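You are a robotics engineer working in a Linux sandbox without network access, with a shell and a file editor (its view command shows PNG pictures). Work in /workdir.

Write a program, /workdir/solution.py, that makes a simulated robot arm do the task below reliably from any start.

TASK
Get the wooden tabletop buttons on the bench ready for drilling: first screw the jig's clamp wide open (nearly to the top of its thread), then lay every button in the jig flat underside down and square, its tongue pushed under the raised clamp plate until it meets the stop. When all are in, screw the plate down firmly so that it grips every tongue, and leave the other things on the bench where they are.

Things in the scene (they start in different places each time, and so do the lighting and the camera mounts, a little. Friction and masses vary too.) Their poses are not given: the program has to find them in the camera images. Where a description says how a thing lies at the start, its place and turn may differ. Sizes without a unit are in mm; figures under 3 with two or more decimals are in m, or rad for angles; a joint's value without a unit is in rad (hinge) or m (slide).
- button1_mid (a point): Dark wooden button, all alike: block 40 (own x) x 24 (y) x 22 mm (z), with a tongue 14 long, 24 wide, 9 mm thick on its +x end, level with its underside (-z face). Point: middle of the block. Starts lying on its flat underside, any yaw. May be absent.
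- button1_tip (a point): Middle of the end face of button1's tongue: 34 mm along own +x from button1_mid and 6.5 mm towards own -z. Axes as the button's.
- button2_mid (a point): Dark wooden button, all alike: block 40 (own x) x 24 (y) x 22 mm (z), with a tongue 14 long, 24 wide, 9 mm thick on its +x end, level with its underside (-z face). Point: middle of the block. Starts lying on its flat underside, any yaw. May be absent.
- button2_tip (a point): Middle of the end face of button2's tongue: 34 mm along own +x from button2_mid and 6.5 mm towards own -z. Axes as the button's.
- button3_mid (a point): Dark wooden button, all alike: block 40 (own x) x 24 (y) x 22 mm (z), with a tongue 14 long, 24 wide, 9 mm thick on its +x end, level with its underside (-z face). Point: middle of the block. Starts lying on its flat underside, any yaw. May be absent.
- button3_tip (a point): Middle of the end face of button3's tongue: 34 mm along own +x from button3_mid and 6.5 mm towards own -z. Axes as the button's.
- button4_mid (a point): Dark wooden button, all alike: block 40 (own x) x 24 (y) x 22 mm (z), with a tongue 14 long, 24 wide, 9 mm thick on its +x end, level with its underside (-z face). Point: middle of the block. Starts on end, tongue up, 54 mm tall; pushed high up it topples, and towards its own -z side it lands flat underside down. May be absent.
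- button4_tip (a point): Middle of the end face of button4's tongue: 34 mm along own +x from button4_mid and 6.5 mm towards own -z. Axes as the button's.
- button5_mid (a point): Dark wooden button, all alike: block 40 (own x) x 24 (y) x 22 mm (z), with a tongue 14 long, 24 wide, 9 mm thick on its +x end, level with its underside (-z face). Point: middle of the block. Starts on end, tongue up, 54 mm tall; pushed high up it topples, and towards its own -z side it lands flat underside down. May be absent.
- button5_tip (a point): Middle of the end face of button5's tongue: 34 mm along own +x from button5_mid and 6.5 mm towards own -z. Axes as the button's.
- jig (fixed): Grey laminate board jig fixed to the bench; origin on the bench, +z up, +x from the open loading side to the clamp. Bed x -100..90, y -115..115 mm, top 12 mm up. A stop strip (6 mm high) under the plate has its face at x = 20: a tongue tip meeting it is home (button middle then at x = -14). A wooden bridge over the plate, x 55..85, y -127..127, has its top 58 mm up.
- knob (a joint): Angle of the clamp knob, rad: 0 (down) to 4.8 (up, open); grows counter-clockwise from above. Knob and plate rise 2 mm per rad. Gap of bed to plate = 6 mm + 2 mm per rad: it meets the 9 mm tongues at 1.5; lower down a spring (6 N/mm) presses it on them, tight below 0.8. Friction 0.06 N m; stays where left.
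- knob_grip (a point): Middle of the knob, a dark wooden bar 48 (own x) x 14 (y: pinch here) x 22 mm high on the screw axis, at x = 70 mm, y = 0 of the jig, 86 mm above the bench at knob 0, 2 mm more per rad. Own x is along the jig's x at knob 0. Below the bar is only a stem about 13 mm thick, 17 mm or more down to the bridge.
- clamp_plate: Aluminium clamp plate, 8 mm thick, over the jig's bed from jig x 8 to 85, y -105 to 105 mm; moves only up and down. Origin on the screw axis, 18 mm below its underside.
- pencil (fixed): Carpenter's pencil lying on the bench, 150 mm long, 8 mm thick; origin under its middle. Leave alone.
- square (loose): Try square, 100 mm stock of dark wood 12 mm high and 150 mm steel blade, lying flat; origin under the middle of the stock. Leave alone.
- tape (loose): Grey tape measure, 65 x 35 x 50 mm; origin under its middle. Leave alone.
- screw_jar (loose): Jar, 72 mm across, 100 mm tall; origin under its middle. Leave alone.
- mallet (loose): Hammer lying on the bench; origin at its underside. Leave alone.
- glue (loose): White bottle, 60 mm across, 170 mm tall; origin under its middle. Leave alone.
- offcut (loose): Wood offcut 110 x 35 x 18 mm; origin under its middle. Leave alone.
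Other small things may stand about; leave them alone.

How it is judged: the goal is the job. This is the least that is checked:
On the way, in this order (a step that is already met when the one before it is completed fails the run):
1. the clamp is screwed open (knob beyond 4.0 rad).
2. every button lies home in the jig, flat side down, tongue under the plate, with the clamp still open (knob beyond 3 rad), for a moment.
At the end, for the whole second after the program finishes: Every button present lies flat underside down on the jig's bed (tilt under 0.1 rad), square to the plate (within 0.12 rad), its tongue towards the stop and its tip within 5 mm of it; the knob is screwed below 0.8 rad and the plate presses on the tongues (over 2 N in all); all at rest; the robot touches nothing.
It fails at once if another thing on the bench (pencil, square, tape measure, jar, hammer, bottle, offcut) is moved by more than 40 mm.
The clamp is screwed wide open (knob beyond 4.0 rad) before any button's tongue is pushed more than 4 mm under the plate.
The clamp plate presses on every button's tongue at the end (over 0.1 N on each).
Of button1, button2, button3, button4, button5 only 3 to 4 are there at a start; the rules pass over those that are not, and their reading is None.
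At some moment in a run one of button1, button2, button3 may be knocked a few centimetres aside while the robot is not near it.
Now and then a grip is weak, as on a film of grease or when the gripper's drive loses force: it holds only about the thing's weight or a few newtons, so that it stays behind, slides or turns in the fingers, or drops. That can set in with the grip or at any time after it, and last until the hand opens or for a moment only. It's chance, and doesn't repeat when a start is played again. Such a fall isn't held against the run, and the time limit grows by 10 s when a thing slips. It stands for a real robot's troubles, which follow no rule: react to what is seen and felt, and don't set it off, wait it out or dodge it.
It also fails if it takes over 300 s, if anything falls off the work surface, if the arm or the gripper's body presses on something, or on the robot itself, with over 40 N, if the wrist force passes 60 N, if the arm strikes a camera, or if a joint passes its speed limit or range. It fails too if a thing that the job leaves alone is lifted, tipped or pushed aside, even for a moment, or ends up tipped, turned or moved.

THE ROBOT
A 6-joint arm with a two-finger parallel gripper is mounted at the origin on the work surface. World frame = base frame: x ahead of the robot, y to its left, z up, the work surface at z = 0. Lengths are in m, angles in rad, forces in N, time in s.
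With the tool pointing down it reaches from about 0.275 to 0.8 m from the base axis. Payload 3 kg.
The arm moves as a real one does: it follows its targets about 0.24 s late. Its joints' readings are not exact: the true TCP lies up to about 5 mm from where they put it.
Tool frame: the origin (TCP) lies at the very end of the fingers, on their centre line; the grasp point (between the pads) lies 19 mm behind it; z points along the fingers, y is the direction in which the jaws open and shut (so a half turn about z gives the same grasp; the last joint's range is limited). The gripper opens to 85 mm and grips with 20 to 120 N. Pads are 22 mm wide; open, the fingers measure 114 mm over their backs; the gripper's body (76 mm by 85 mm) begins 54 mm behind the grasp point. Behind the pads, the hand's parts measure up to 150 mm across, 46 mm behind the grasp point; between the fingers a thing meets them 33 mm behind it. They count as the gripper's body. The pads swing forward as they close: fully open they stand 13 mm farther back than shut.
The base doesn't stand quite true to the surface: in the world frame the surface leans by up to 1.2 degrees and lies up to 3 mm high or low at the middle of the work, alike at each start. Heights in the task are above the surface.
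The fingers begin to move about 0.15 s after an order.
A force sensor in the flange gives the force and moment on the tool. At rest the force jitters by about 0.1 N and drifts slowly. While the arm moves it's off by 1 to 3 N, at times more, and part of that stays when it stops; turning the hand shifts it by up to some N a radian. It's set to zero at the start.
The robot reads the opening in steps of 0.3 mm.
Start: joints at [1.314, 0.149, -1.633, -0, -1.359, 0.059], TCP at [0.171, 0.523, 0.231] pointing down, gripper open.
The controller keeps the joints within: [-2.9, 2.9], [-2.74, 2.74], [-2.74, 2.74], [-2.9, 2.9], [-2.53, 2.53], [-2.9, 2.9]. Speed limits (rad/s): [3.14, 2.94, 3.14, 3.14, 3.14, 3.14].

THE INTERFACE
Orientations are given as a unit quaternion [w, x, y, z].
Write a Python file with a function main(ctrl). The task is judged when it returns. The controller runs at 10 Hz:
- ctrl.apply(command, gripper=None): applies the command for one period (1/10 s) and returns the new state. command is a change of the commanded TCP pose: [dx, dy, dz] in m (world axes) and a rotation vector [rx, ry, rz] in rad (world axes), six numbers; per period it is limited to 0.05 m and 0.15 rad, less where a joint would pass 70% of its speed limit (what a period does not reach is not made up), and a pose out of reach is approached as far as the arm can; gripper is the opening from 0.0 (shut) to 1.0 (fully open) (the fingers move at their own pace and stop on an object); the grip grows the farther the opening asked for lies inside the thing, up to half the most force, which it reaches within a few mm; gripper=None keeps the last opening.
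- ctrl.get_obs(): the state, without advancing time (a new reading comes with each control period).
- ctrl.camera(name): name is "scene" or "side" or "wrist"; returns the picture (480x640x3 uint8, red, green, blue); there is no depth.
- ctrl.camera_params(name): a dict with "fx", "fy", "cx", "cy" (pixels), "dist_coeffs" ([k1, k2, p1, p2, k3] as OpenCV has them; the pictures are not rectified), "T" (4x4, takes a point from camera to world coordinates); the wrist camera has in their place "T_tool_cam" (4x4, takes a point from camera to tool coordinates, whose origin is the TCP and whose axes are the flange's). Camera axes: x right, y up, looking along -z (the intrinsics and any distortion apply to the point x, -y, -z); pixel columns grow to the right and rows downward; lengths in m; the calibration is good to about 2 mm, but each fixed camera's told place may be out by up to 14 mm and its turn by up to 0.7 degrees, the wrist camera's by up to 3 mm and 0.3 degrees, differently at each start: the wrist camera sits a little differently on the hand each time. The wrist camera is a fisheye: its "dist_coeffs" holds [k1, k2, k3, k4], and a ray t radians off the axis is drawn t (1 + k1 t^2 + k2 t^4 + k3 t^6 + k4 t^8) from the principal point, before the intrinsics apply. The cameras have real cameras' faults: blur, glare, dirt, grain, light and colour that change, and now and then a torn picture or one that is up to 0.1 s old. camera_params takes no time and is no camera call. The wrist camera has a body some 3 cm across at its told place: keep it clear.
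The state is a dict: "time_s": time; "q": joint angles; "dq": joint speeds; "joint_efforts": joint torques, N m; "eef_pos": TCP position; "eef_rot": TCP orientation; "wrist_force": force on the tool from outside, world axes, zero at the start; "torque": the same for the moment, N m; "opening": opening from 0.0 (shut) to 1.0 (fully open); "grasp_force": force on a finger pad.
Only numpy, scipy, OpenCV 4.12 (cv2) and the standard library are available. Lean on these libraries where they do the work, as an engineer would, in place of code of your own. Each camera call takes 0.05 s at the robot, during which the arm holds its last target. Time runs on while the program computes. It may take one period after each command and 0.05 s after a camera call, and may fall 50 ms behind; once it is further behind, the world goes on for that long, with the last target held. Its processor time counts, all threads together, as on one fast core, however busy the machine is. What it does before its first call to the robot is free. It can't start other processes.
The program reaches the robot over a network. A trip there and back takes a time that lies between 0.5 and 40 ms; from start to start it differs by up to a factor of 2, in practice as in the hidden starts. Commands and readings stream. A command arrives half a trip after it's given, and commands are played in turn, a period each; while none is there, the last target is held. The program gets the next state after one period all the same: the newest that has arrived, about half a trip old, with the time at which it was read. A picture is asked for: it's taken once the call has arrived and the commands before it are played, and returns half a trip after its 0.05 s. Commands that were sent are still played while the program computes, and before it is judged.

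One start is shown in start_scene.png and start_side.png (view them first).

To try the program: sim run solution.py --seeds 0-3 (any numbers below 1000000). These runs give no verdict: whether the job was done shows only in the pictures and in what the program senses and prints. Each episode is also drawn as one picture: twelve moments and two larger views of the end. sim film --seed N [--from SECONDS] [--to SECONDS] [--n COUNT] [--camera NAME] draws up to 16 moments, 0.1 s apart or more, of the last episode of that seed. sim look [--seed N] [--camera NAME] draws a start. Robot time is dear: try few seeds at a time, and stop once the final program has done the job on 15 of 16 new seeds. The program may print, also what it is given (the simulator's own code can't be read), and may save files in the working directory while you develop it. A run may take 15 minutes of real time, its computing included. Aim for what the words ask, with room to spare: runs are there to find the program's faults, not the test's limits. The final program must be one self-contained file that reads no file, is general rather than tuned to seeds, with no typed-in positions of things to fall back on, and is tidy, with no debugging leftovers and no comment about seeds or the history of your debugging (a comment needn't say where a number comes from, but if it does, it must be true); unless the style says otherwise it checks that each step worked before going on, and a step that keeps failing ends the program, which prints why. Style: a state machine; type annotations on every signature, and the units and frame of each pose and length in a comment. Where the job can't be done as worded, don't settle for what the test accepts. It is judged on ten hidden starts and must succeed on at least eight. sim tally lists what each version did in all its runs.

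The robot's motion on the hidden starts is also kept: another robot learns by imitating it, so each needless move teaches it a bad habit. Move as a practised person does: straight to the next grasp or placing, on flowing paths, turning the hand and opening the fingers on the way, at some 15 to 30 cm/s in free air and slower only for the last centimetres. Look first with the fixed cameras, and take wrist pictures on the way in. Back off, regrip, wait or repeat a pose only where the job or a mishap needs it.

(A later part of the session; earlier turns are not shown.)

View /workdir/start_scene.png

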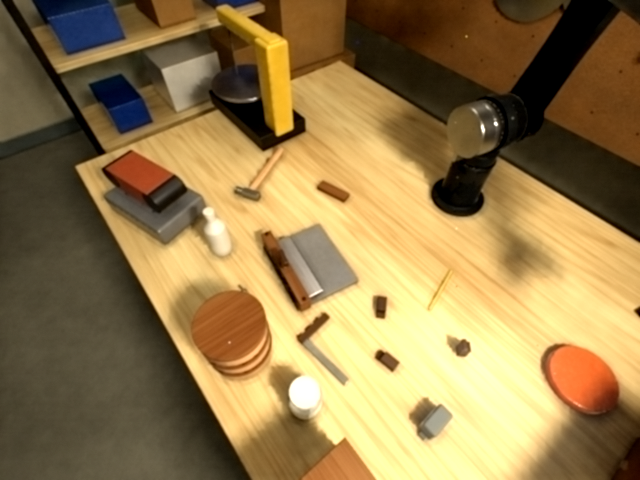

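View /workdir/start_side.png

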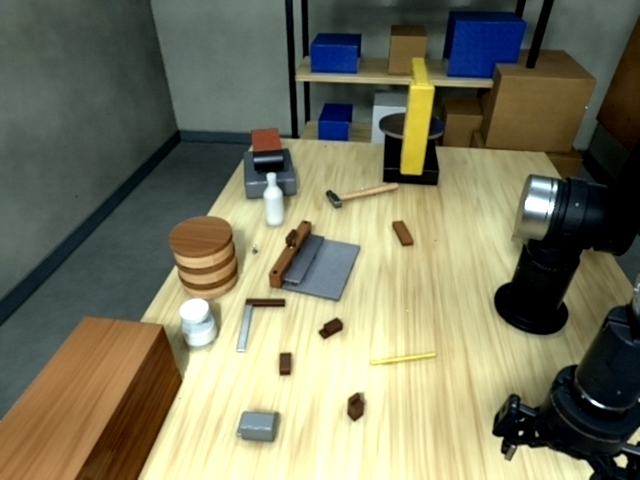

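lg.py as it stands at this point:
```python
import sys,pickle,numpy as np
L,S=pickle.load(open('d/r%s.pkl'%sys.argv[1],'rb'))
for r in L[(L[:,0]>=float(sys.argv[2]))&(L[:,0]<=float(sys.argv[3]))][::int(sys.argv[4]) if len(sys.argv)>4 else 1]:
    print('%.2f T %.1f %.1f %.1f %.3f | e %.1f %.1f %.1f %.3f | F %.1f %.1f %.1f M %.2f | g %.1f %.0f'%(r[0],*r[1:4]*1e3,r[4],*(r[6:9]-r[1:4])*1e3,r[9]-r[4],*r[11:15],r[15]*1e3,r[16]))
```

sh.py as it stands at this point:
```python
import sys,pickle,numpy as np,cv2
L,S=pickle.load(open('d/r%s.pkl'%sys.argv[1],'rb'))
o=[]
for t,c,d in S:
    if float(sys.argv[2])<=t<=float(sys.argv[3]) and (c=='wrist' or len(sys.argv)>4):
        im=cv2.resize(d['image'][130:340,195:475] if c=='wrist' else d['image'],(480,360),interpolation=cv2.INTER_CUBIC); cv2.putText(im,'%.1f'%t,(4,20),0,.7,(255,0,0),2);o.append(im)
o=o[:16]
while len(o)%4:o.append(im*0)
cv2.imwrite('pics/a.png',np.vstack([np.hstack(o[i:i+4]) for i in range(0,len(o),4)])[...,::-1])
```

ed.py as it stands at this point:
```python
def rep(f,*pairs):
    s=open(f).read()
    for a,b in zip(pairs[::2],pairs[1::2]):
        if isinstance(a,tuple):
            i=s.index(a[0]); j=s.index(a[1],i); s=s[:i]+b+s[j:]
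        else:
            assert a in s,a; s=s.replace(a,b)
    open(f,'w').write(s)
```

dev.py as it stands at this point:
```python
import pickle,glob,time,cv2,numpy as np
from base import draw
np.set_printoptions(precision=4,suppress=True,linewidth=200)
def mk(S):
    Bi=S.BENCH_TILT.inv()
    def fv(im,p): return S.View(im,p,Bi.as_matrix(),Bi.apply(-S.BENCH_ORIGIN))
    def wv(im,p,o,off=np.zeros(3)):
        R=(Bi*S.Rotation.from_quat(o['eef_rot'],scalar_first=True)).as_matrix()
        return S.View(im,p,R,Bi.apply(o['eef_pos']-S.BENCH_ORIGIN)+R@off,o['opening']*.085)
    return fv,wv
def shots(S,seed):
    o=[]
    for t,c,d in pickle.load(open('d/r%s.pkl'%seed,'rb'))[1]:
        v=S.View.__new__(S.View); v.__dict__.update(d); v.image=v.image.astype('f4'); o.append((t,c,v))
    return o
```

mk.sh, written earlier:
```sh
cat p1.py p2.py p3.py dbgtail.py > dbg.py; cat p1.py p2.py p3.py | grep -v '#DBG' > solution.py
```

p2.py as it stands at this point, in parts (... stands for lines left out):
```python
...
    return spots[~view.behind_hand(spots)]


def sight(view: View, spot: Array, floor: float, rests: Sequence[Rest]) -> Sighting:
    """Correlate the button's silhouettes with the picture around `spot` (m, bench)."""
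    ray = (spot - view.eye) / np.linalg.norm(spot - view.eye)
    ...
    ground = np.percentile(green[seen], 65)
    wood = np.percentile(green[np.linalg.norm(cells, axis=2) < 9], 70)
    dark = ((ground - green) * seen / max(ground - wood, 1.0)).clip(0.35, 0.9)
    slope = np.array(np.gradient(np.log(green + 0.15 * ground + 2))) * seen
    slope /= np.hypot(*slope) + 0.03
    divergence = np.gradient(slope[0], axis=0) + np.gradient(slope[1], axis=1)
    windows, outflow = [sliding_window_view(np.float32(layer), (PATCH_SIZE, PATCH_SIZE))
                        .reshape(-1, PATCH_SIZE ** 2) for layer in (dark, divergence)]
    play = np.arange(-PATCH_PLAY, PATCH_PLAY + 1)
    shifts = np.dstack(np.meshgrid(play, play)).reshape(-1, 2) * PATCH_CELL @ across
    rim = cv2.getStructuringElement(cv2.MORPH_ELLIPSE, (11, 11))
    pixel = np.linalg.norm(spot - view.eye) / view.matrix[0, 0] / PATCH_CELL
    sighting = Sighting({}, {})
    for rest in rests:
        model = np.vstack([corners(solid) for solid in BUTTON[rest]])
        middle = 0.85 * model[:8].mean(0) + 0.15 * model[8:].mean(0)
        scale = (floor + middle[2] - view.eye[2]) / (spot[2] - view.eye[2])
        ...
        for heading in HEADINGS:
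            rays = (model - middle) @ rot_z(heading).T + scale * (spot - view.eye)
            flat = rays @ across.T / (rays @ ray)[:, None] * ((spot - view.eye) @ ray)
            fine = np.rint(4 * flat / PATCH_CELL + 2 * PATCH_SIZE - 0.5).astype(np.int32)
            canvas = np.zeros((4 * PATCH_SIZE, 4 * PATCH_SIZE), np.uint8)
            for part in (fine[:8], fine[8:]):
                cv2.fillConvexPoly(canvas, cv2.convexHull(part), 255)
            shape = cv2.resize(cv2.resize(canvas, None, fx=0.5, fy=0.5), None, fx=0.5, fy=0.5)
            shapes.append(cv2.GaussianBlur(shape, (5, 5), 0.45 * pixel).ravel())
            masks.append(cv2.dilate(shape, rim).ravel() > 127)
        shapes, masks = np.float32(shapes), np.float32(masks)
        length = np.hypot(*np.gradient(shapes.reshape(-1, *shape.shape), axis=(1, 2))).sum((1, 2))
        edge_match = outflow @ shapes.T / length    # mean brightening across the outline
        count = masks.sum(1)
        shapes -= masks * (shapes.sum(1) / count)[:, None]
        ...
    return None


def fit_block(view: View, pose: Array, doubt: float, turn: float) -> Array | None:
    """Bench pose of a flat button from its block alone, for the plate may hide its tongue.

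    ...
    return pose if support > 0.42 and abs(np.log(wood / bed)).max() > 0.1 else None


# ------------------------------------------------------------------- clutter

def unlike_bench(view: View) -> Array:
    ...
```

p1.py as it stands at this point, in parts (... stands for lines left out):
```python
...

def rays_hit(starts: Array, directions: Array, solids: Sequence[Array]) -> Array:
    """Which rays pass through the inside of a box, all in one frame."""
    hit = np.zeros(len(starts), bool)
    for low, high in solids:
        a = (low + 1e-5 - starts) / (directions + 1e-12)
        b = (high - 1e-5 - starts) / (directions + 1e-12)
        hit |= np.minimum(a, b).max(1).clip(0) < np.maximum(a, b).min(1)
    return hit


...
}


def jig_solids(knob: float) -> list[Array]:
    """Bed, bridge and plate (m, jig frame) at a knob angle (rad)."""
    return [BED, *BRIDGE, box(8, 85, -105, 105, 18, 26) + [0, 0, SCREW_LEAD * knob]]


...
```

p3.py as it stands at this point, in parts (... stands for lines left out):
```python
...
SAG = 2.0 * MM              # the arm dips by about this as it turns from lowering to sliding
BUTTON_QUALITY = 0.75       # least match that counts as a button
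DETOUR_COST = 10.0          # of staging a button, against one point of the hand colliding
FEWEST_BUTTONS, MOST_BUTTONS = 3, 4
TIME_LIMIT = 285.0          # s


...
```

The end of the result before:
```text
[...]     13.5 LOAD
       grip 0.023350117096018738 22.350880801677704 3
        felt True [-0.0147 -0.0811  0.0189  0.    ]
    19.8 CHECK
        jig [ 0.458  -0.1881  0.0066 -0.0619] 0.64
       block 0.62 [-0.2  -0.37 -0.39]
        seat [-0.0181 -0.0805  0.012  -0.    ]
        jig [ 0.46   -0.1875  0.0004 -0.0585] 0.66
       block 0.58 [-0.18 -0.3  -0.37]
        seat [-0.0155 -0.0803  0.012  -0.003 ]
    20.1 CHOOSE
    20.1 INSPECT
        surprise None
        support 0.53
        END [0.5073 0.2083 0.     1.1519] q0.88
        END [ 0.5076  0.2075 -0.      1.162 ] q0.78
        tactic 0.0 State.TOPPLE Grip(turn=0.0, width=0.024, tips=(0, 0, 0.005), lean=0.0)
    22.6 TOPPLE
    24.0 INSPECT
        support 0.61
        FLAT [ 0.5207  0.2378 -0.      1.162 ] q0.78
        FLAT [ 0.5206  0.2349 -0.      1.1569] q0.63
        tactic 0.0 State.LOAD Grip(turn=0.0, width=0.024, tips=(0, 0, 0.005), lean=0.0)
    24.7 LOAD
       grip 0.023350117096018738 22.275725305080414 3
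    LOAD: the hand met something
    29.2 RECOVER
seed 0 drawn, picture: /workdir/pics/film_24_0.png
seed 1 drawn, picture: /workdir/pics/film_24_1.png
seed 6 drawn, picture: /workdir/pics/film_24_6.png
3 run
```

```bash
cd /workdir; python3 lg.py 0 16.5 17.6;echo; python3 lg.py 0 23.6 24.8; echo; python3 lg.py 6 25.9 28.4 3; python3 lg.py 6 28.4 30; echo; python3 lg.py 1 29 30.4; python3 sh.py 0 12 66; mv pics/a.png pics/b.png;  python3 sh.py 1 30 70
```

View /workdir/pics/b.png

View /workdir/pics/a.png

```text
16.52 T 519.5 -163.4 56.5 -0.218 | e 11.1 31.8 18.8 0.106 | F 3.8 -5.3 -0.1 M -0.06 | g 23.4 22
16.62 T 519.5 -163.4 45.9 -0.218 | e 8.1 17.1 26.7 0.055 | F 3.9 -6.6 -0.2 M -0.05 | g 23.4 22
16.72 T 519.5 -163.4 34.8 -0.218 | e 5.7 8.3 30.0 0.025 | F 4.3 -5.2 -0.4 M -0.06 | g 23.4 22
16.82 T 519.5 -163.4 26.7 -0.218 | e 3.0 4.4 25.9 0.011 | F 4.7 -6.0 0.2 M -0.06 | g 23.4 22
16.92 T 519.5 -163.4 22.2 -0.218 | e 1.3 2.7 18.5 0.004 | F 4.7 -6.2 -1.0 M -0.07 | g 23.4 22
17.02 T 519.5 -163.4 20.5 -0.218 | e 0.5 2.0 11.3 0.001 | F 4.3 -6.0 0.0 M -0.06 | g 23.4 22
17.12 T 520.4 -163.6 19.9 -0.218 | e -0.7 1.8 6.3 -0.000 | F 4.6 -5.7 0.2 M -0.07 | g 23.4 22
17.22 T 523.1 -164.2 19.7 -0.218 | e -3.4 1.5 3.5 0.000 | F 4.4 -6.1 -0.5 M -0.08 | g 23.4 22
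17.32 T 527.8 -165.2 19.4 -0.218 | e -8.4 2.5 1.3 -0.000 | F 4.4 -6.3 -0.2 M -0.06 | g 23.4 22
17.42 T 532.4 -166.2 19.1 -0.218 | e -13.2 3.5 -0.8 -0.000 | F -8.8 -1.3 20.3 M -0.09 | g 23.4 24
17.52 T 523.1 -163.8 18.6 -0.218 | e 0.3 -0.1 -0.3 0.000 | F -5.9 -3.5 15.9 M -0.07 | g 23.4 24

23.65 T 523.2 -163.5 18.8 -0.218 | e 0.5 0.0 -0.9 0.000 | F 2.8 -5.3 9.3 M -0.05 | g 23.4 22
23.75 T 523.2 -163.5 20.2 -0.218 | e 0.5 0.0 -2.4 0.000 | F 2.5 -4.9 9.2 M -0.07 | g 23.4 22
23.85 T 523.2 -163.5 20.9 -0.218 | e 0.5 0.0 -3.0 0.000 | F 2.8 -5.0 9.2 M -0.07 | g 23.4 22
23.95 T 522.5 -163.5 20.7 -0.218 | e 1.1 -0.0 -2.9 -0.000 | F 2.9 -5.0 9.2 M -0.06 | g 23.4 22
24.05 T 521.3 -163.4 20.4 -0.218 | e 2.3 -0.0 -2.6 -0.000 | F 2.9 -5.0 9.1 M -0.08 | g 23.4 22
24.15 T 521.0 -163.6 20.0 -0.218 | e 2.7 0.1 -2.1 -0.001 | F 3.0 -5.1 9.8 M -0.07 | g 23.4 22
24.25 T 523.1 -164.2 19.7 -0.218 | e 0.5 0.7 -1.9 -0.001 | F 7.3 -5.8 16.2 M -0.07 | g 23.4 23
24.35 T 527.8 -165.2 19.4 -0.218 | e -4.1 1.7 -1.6 -0.001 | F 7.4 -5.7 15.9 M -0.07 | g 23.4 23
24.45 T 532.4 -166.2 19.1 -0.218 | e -8.7 2.8 -1.3 -0.001 | F 5.5 -5.8 12.8 M -0.08 | g 23.4 23
24.55 T 535.1 -166.8 19.0 -0.218 | e -11.4 3.4 -1.2 -0.001 | F -10.3 -0.6 23.3 M -0.08 | g 23.4 24
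24.65 T 527.1 -164.5 18.1 -0.218 | e -1.3 0.5 -0.5 -0.001 | F -12.5 -2.6 23.7 M -0.10 | g 23.4 24
24.75 T 523.7 -163.5 17.8 -0.218 | e 3.5 -0.8 -0.6 -0.001 | F 3.9 -6.1 -0.0 M -0.05 | g 28.2 0

25.99 T 520.6 234.9 4.7 1.157 | e 0.8 0.5 1.8 0.000 | F -0.4 -0.4 0.5 M -0.02 | g 40.1 0
26.29 T 520.6 234.9 4.7 1.157 | e 0.5 0.3 1.2 0.000 | F -0.8 -0.2 8.7 M -0.01 | g 23.4 22
26.59 T 520.6 234.9 30.3 1.157 | e 0.4 0.3 -24.5 0.000 | F 1.6 0.8 0.3 M 0.00 | g 23.4 22
26.89 T 516.9 217.4 70.2 1.109 | e 0.2 15.5 -31.8 0.046 | F 0.8 -0.3 -0.9 M -0.01 | g 23.4 22
27.19 T 501.2 142.9 73.0 0.907 | e 14.7 60.5 -0.3 0.157 | F 0.3 0.4 0.3 M 0.02 | g 23.4 22
27.49 T 484.6 64.1 73.0 0.692 | e 13.9 64.7 3.2 0.174 | F 0.4 -0.5 -0.9 M 0.03 | g 23.4 22
27.79 T 468.0 -14.7 73.0 0.478 | e 14.7 65.3 3.5 0.176 | F 1.0 -1.2 -0.6 M 0.02 | g 23.4 22
28.09 T 451.4 -93.5 73.0 0.263 | e 15.3 65.6 3.6 0.176 | F 1.6 -0.5 0.3 M 0.08 | g 23.4 22
28.39 T 434.7 -172.4 71.7 0.049 | e 15.8 65.8 5.0 0.175 | F 2.1 -3.0 -0.6 M 0.09 | g 23.4 22
28.49 T 430.1 -194.3 69.0 -0.011 | e 13.7 61.8 7.5 0.164 | F 2.2 -1.9 0.3 M 0.11 | g 23.4 22
28.59 T 427.4 -207.4 64.1 -0.047 | e 9.5 50.4 11.3 0.131 | F 1.2 -4.3 -0.5 M 0.09 | g 23.4 22
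28.69 T 426.4 -211.8 56.5 -0.059 | e 6.0 33.6 16.9 0.085 | F 1.2 -3.2 -0.6 M 0.09 | g 23.4 22
28.79 T 426.4 -211.8 45.9 -0.059 | e 2.8 18.5 23.0 0.045 | F 1.6 -3.4 -0.2 M 0.14 | g 23.4 22
28.89 T 426.4 -211.8 34.8 -0.059 | e 1.6 8.9 26.4 0.022 | F 1.4 -4.0 0.2 M 0.12 | g 23.4 22
28.99 T 426.4 -211.8 26.7 -0.059 | e 1.5 4.1 24.5 0.010 | F 0.7 -3.9 0.2 M 0.13 | g 23.4 22
29.09 T 426.4 -211.8 22.2 -0.059 | e 2.5 1.5 19.5 0.005 | F 1.4 -3.3 -0.8 M 0.12 | g 23.4 22
29.19 T 426.4 -211.8 20.5 -0.059 | e 3.2 0.8 15.1 0.004 | F -2.8 6.2 44.4 M 0.15 | g 23.4 32

29.03 T 542.6 -256.4 27.5 0.193 | e 2.1 6.0 26.5 0.022 | F -2.9 -0.4 0.3 M -0.00 | g 23.4 22
29.13 T 542.6 -256.4 23.4 0.193 | e 2.3 3.3 19.9 0.011 | F -3.6 0.0 -0.2 M -0.00 | g 23.4 22
29.23 T 542.6 -256.4 21.5 0.193 | e 2.5 1.1 13.7 0.005 | F -4.2 -0.2 -0.8 M -0.01 | g 23.4 22
29.33 T 542.6 -256.4 20.3 0.193 | e 3.0 -0.0 9.6 0.002 | F -4.5 -0.9 -0.3 M 0.00 | g 23.4 22
29.43 T 543.5 -256.3 19.9 0.193 | e 1.5 -0.5 6.4 0.001 | F -3.5 -0.0 -0.3 M -0.01 | g 23.4 22
29.53 T 546.3 -255.7 19.7 0.193 | e -2.2 -0.8 3.7 0.000 | F -3.2 0.0 0.0 M -0.01 | g 23.4 22
29.63 T 551.0 -254.8 19.4 0.193 | e -7.3 -1.5 1.9 -0.001 | F -2.9 -0.6 0.4 M -0.02 | g 23.4 22
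29.73 T 555.6 -253.9 19.1 0.193 | e -12.9 -2.0 -0.8 -0.003 | F -4.4 -0.0 -0.4 M -0.01 | g 23.4 22
29.83 T 558.4 -253.4 19.0 0.193 | e -12.7 -3.8 -0.9 -0.006 | F -4.5 0.2 1.5 M -0.01 | g 23.4 22
29.93 T 559.4 -253.2 18.9 0.193 | e -9.2 -4.8 -0.9 -0.008 | F -6.9 -0.6 4.3 M -0.00 | g 23.4 22
30.03 T 553.0 -256.5 18.3 0.193 | e 1.6 -0.6 -0.3 -0.006 | F -4.3 -0.4 0.5 M 0.00 | g 23.4 22
30.13 T 550.2 -258.0 18.0 0.193 | e 5.1 1.7 -0.0 -0.005 | F -4.2 -0.1 0.2 M -0.01 | g 28.2 0
30.23 T 550.2 -258.0 18.0 0.193 | e 5.1 1.8 -0.0 -0.003 | F -4.2 0.3 0.1 M -0.00 | g 34.0 0
30.33 T 550.2 -257.8 20.5 0.193 | e 4.3 2.0 -3.2 0.001 | F -3.8 -0.2 0.4 M -0.01 | g 34.0 0
```

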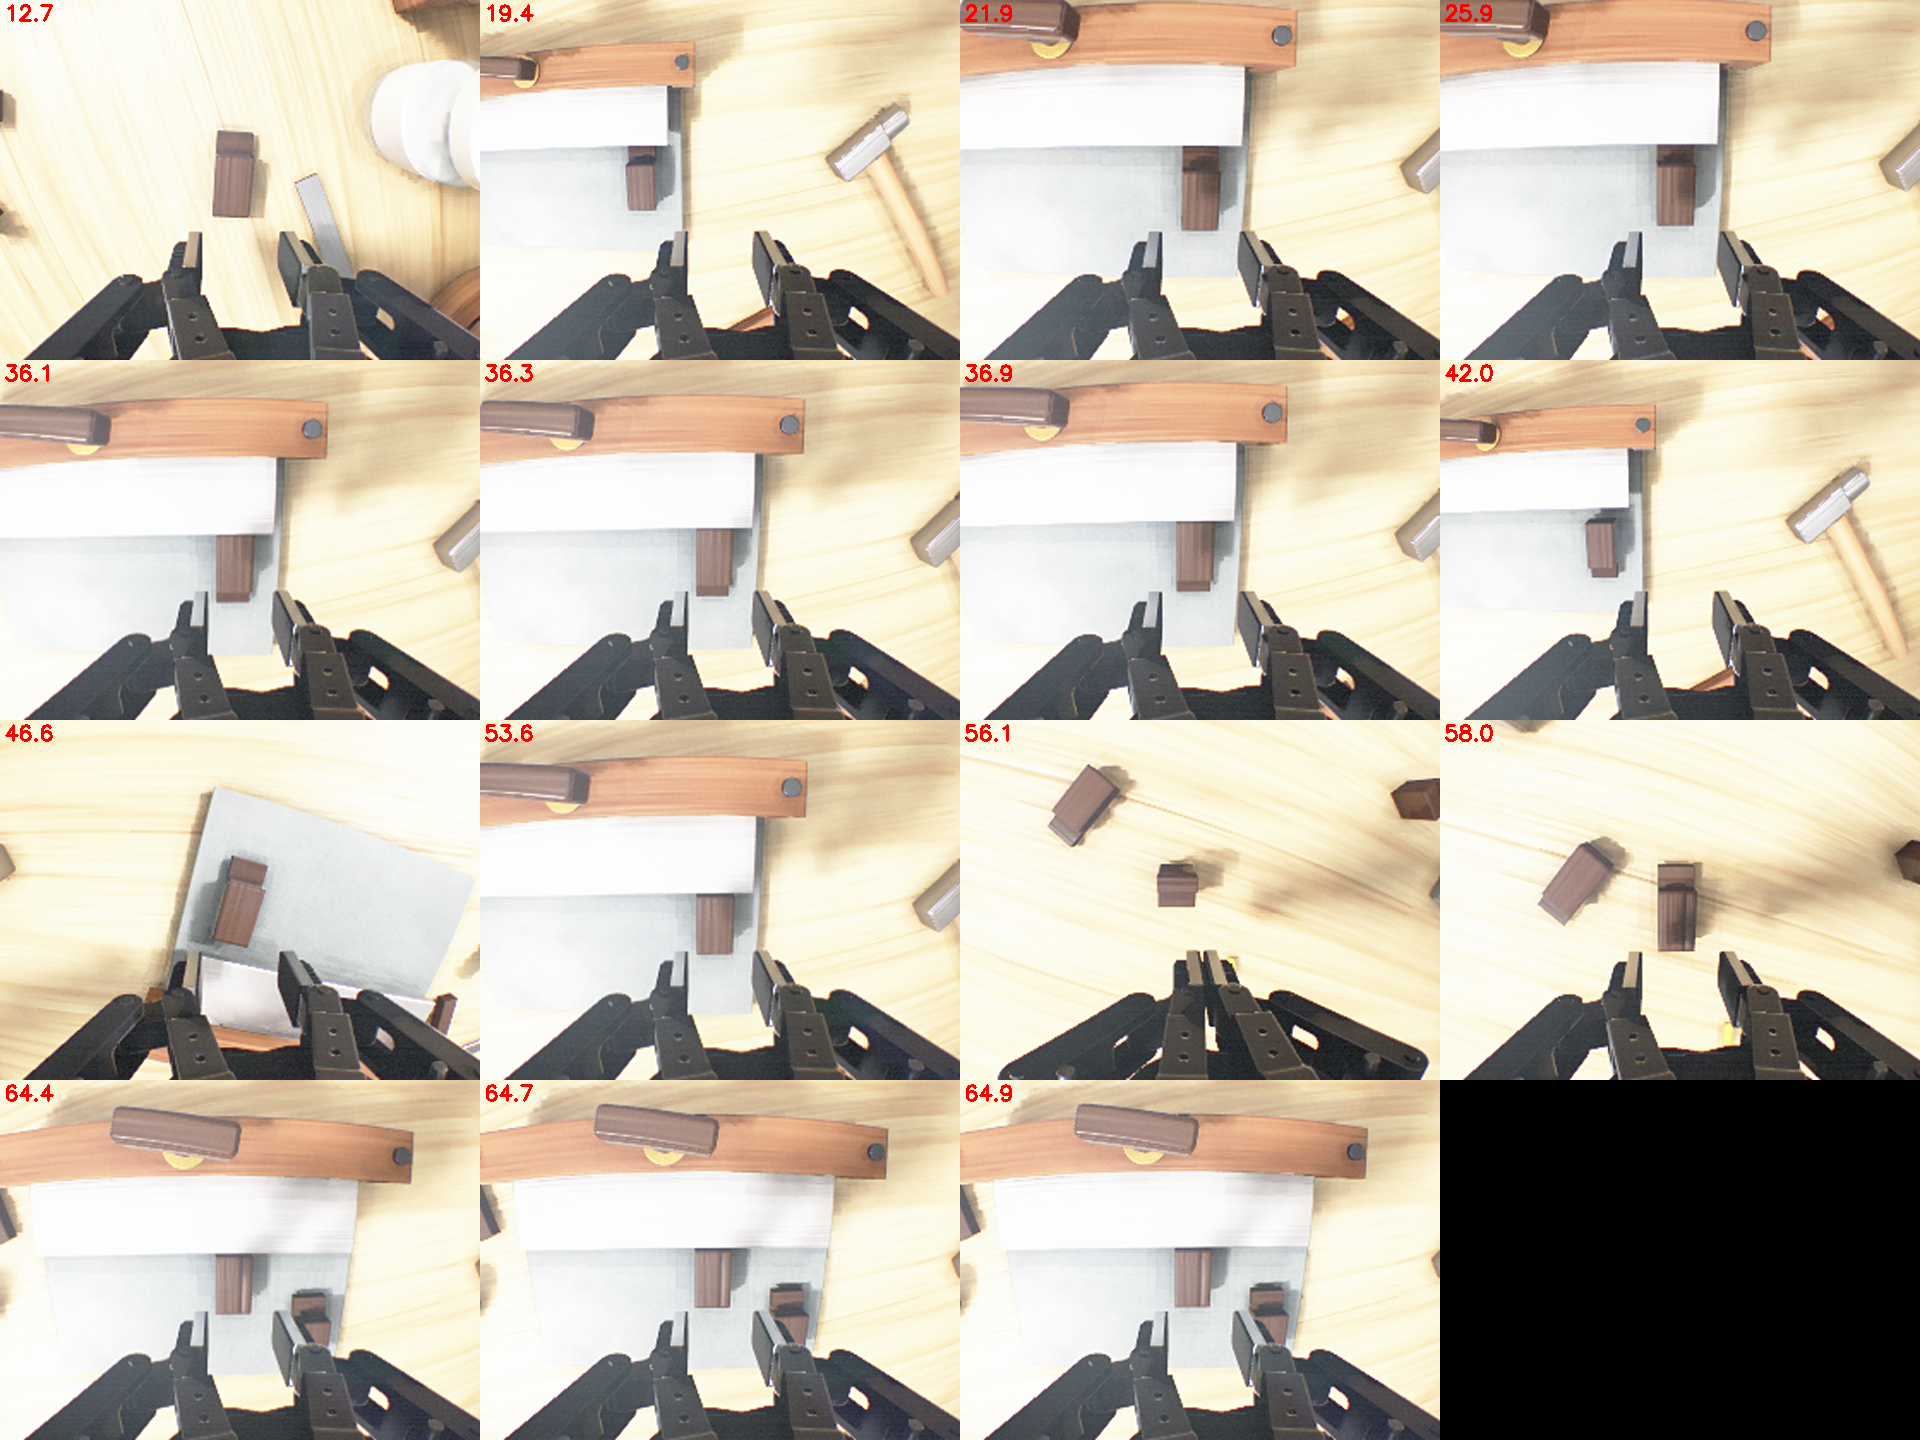

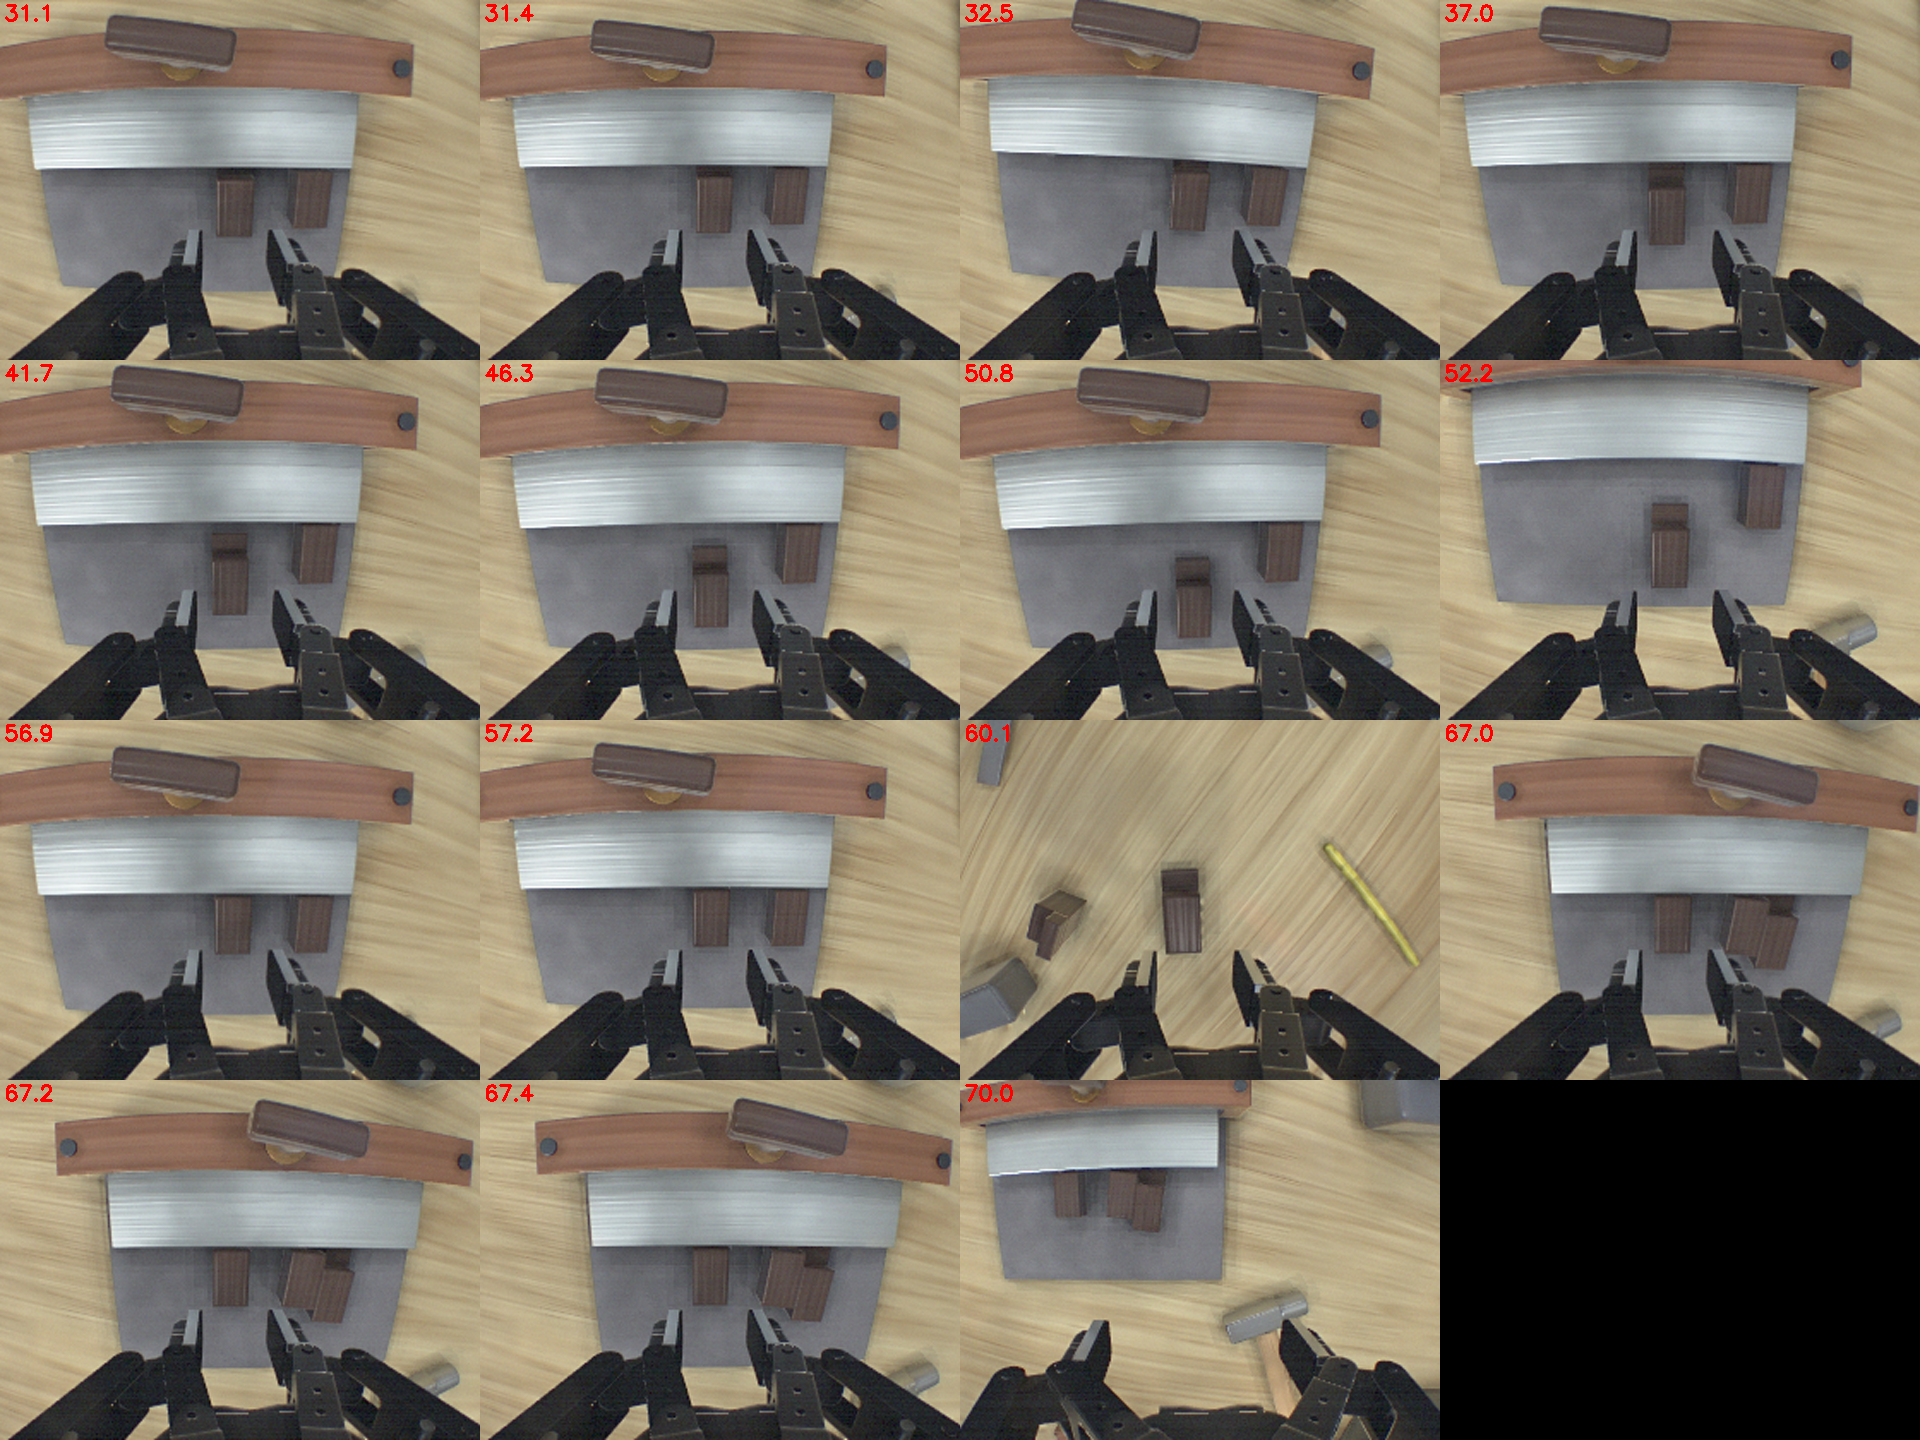

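```bash
cd /workdir; python3 - <<'E'
from ed import rep
rep('p2.py',("def fit_block","# ------------------------------------------------------------------- clutter"),'''def scan_bed(view: View, jig: Array) -> list[Array]:
    """Poses (m, rad, jig frame) of the buttons on the bed, all read as lying flat.

    Brown patches are explained one button at a time, so buttons may touch each other
    and the plate or the hand may hide parts of them.
    """
    level, half, play = BED_TOP + 22 * MM, 44, 22   # m of the blocks' tops; cells; cells
    raster = plane_grid([-0.17, 0.08, -0.19, 0.19], MM, level)
    x, y, _ = np.moveaxis(raster / MM, -1, 0)
    eye = to_local(jig, view.eye)
    seen = (x > -125) & (x < 7) & (abs(y) < 135)
    seen[seen] = ~view.behind_hand(to_bench(jig, raster[seen]))
    over_bed = (x > -98) & (abs(y) < 115)
    logs = np.log(cv2.GaussianBlur(view.colours(to_bench(jig, raster)), None, 0.8) + 6)
    logs -= np.median(logs[seen & over_bed], axis=0)
    redder, darker = logs[..., 0] - logs[..., 1], -logs[..., 1]
    brown = ((redder - 0.02) / 0.09).clip(0, 1) * ((darker + 0.05) / 0.2).clip(0, 1)
    area = np.float32((2 * brown - 1) * seen)
    edges = np.float32(8 * outflow(-darker - 2 * redder, seen))
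    poses = []
    for _ in range(MOST_BUTTONS):
        _, peak, _, (column, row) = cv2.minMaxLoc(cv2.blur(area, (23, 17)), np.uint8(seen & over_bed))
        if peak < 0.25:
            break
        window = np.s_[row - half - play:row + half + play + 1,
                       column - half - play:column + half + play + 1]
        trials = []
        for heading in HEADINGS:
            pose = np.r_[raster[row, column, :2], BED_TOP, heading]
            rays = to_bench(pose, BUTTON_CORNERS[Rest.FLAT]) - eye
            flat = eye + rays * (level - eye[2]) / rays[:, 2:] - raster[row, column]
            shape = np.float32(silhouette(flat[:, :2] / MM, 2 * half + 1) / 255)
            scores = cv2.matchTemplate(area[window] + edges[window], shape, cv2.TM_CCORR)
            _, score, _, at = cv2.minMaxLoc(scores)
            trials.append((score - 250 * np.sin(heading) ** 2, at, pose, shape))
        score, at, pose, shape = max(trials, key=lambda trial: trial[0])
        covered = area[window][at[1]:at[1] + len(shape), at[0]:at[0] + len(shape)]
        covered[shape > 0.5] = -0.3
        if score > 450:
            pose[:2] += (np.array(at) - play) * MM
            fitted, _ = fit_outline(view, BUTTON[Rest.FLAT][:1], compose(jig, pose),
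                                    [MM, MM, 0, 0.05], 2 * MM)
            poses.append(relative(jig, fitted))
        print('    scan', round(peak, 2), round(score), pose, poses[-1:])  #DBG
    return poses


''',
("    slope = np.array(np.gradient(np.log","    play = np.arange"),"""    flow = outflow(np.log(green + 0.15 * ground), seen)
    windows, flows = [sliding_window_view(np.float32(layer), (PATCH_SIZE, PATCH_SIZE))
                      .reshape(-1, PATCH_SIZE ** 2) for layer in (dark, flow)]
""","edge_match = outflow @ shapes.T / length    # mean brightening across the outline","edge_match = flows @ shapes.T / length",
("            fine = np.rint","            shapes.append"),"            shape = silhouette(flat / PATCH_CELL, PATCH_SIZE)\n",
"model = np.vstack([corners(solid) for solid in BUTTON[rest]])","model = BUTTON_CORNERS[rest]",
"def sight(",'''def silhouette(cells: Array, size: int) -> Array:
    """Square picture (0..255) of a button whose corners lie at `cells` from its middle."""
    fine = np.rint(4 * cells + 2 * size - 0.5).astype(np.int32)
    canvas = np.zeros((4 * size, 4 * size), np.uint8)
    for part in (fine[:8], fine[8:]):
        cv2.fillConvexPoly(canvas, cv2.convexHull(part), 255)
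    return cv2.resize(cv2.resize(canvas, None, fx=0.5, fy=0.5), None, fx=0.5, fy=0.5)


def outflow(log_light: Array, seen: Array) -> Array:
    """A map whose sum over a shape is the length of its outline that is brighter outside."""
    slope = np.array(np.gradient(log_light)) * seen
    slope /= np.hypot(*slope) + 0.03
    return np.gradient(slope[0], axis=0) + np.gradient(slope[1], axis=1)


def sight(''')
rep('p1.py',"\n\ndef jig_solids","BUTTON_CORNERS = {rest: np.vstack([corners(solid) for solid in BUTTON[rest]]) for rest in Rest}\nFEWEST_BUTTONS, MOST_BUTTONS = 3, 4\n\n\ndef jig_solids",
("    hit = np.zeros(len(starts)","    return hit"),"""    hit = np.zeros(len(starts), bool)
    starts, inverse = starts.T.copy(), 1 / (directions.T.copy() + 1e-12)
    for low, high in solids:
        a, b = (low[:, None] + 1e-5 - starts) * inverse, (high[:, None] - 1e-5 - starts) * inverse
        hit |= np.minimum(a, b).max(0).clip(0) < np.maximum(a, b).min(0)
""")
rep('p3.py',"FEWEST_BUTTONS, MOST_BUTTONS = 3, 4\n","")
E
sh mk.sh; cat > t10.py <<'E'
from dev import *
import sys,io,contextlib
import dbg as S
from dbg import *
o=[]
for seed,j,ts in eval(sys.argv[1]):
  sh=[(t,v) for t,c,v in shots(S,seed) if c=='wrist']
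  for t in ts:
    v=min(sh,key=lambda a:abs(a[0]-t))[1]; t0=time.time()
    jig,s=fit_jig(v,np.array(j),4.5,[.008,.008,.012,.02]);t1=time.time(); print(seed,t,round(s,2)); P=scan_bed(v,jig);t2=time.time()
    im=cv2.resize(v.image[130:340,195:475].astype('u1'),(480,360),interpolation=cv2.INTER_CUBIC)
    for p in P: draw(im,v,[b*[[1,1,0],[1,1,1]]+[[0,0,b[1,2]],[0,0,0]] for b in BUTTON[Rest.FLAT]],compose(jig,p),480/280,off=np.array([195,130]))
    o.append(im)
print(t1-t0,t2-t1)
while len(o)%4:o.append(im*0)
cv2.imwrite('pics/a.png',np.vstack([np.hstack(o[i:i+4]) for i in range(0,len(o),4)])[...,::-1])
E
cp d/r0.pkl d/r0a.pkl; cp d/r1.pkl d/r1a.pkl
OMP_NUM_THREADS=1 python3 t10.py "[(0,[.569,-.091,0,-.217],[19.4,36.3,42,64.4,90.8,100]),(1,[.57,-.2236,0,.193],[31.4,37,67.2,70,84.3]),(6,[.461,-.187,0,-.059],[19.8])]"
```

View /workdir/pics/a.png

```text
0 19.4 0.57
    scan 1.0 1799 [-0.029 -0.081  0.012  0.   ] [array([-0.029 , -0.0807,  0.012 ,  0.0089])]
0 36.3 0.57
    scan 1.0 1842 [-0.013  -0.081   0.012  -3.1416] [array([-0.0172, -0.0809,  0.012 ,  3.1297])]
0 42 0.58
    scan 1.0 1986 [-0.026  -0.08    0.012  -3.1416] [array([-0.0249, -0.0798,  0.012 , -3.1359])]
0 64.4 0.57
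    scan 1.0 1500 [-0.014 -0.028  0.012  0.   ] [array([-0.0144, -0.0274,  0.012 ,  0.004 ])]
    scan 0.28 451 [-0.055  -0.077   0.012  -0.3142] [array([-0.0536, -0.0776,  0.012 , -0.4247])]
0 90.8 0.66
    scan 1.0 2382 [-0.015 -0.081  0.012  0.   ] [array([-0.0142, -0.081 ,  0.012 , -0.0113])]
    scan 1.0 2127 [-0.014 -0.027  0.012  0.   ] [array([-0.0141, -0.0271,  0.012 ,  0.0068])]
    scan 1.0 1698 [-0.014  0.026  0.012  0.   ] [array([-0.0168,  0.0265,  0.012 ,  0.0031])]
    scan 1.0 1651 [-0.015  0.08   0.012  0.   ] [array([-0.0146,  0.0803,  0.012 ,  0.0007])]
0 100 0.58
    scan 1.0 1753 [-0.014 -0.082  0.012  0.   ] [array([-0.0125, -0.0814,  0.012 , -0.0146])]
    scan 1.0 1632 [-0.014 -0.028  0.012  0.   ] [array([-0.0124, -0.0271,  0.012 ,  0.0002])]
    scan 1.0 1581 [-0.014  0.027  0.012  0.   ] [array([-0.013 ,  0.026 ,  0.012 , -0.0138])]
    scan 1.0 1512 [-0.014  0.08   0.012  0.   ] [array([-0.0135,  0.0799,  0.012 , -0.0114])]
1 31.4 0.68
    scan 1.0 1419 [-0.014 -0.081  0.012  0.   ] [array([-0.0149, -0.0803,  0.012 ,  0.0247])]
    scan 1.0 1623 [-0.02  -0.029  0.012  0.   ] [array([-0.0176, -0.0289,  0.012 , -0.0033])]
1 37 0.65
    scan 1.0 1396 [-0.014 -0.081  0.012  0.   ] [array([-0.0151, -0.0804,  0.012 ,  0.033 ])]
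    scan 0.94 1872 [-0.031 -0.025  0.012  0.   ] [array([-0.0288, -0.0247,  0.012 , -0.0021])]
1 67.2 0.69
    scan 1.0 2009 [-0.028  -0.045   0.012  -0.1047] [array([-0.0281, -0.0444,  0.012 , -0.1104])]
    scan 1.0 1442 [-0.014  0.027  0.012  0.   ] [array([-0.0156,  0.0277,  0.012 ,  0.0015])]
    scan 0.87 699 [-0.031  -0.02    0.012  -0.1047] [array([-0.0328, -0.0203,  0.012 , -0.1443])]
1 70 0.66
    scan 1.0 1984 [-0.027  -0.044   0.012  -0.1047] [array([-0.0277, -0.0444,  0.012 , -0.1135])]
    scan 0.99 1246 [-0.016  -0.022   0.012  -0.1047] [array([-0.0118, -0.0224,  0.012 , -0.0803])]
    scan 0.97 1319 [-0.014  0.028  0.012  0.   ] [array([-0.0127,  0.0272,  0.012 ,  0.0162])]
1 84.3 0.7
    scan 1.0 1423 [-0.014 -0.081  0.012  0.   ] [array([-0.0164, -0.0812,  0.012 ,  0.0013])]
    scan 0.98 1522 [-0.019  -0.037   0.012  -3.1416] [array([-0.0171, -0.0365,  0.012 , -3.1137])]
    scan 0.64 854 [-0.015 -0.012  0.012  0.   ] [array([-0.016 , -0.0126,  0.012 , -0.0906])]
    scan 0.55 844 [-0.014  0.028  0.012  0.   ] [array([-0.0145,  0.0274,  0.012 , -0.0404])]
6 19.8 0.64
    scan 0.98 1443 [-0.014 -0.081  0.012  0.   ] [array([-0.0139, -0.0803,  0.012 ,  0.008 ])]
0.05443072319030762 0.11043882369995117
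```

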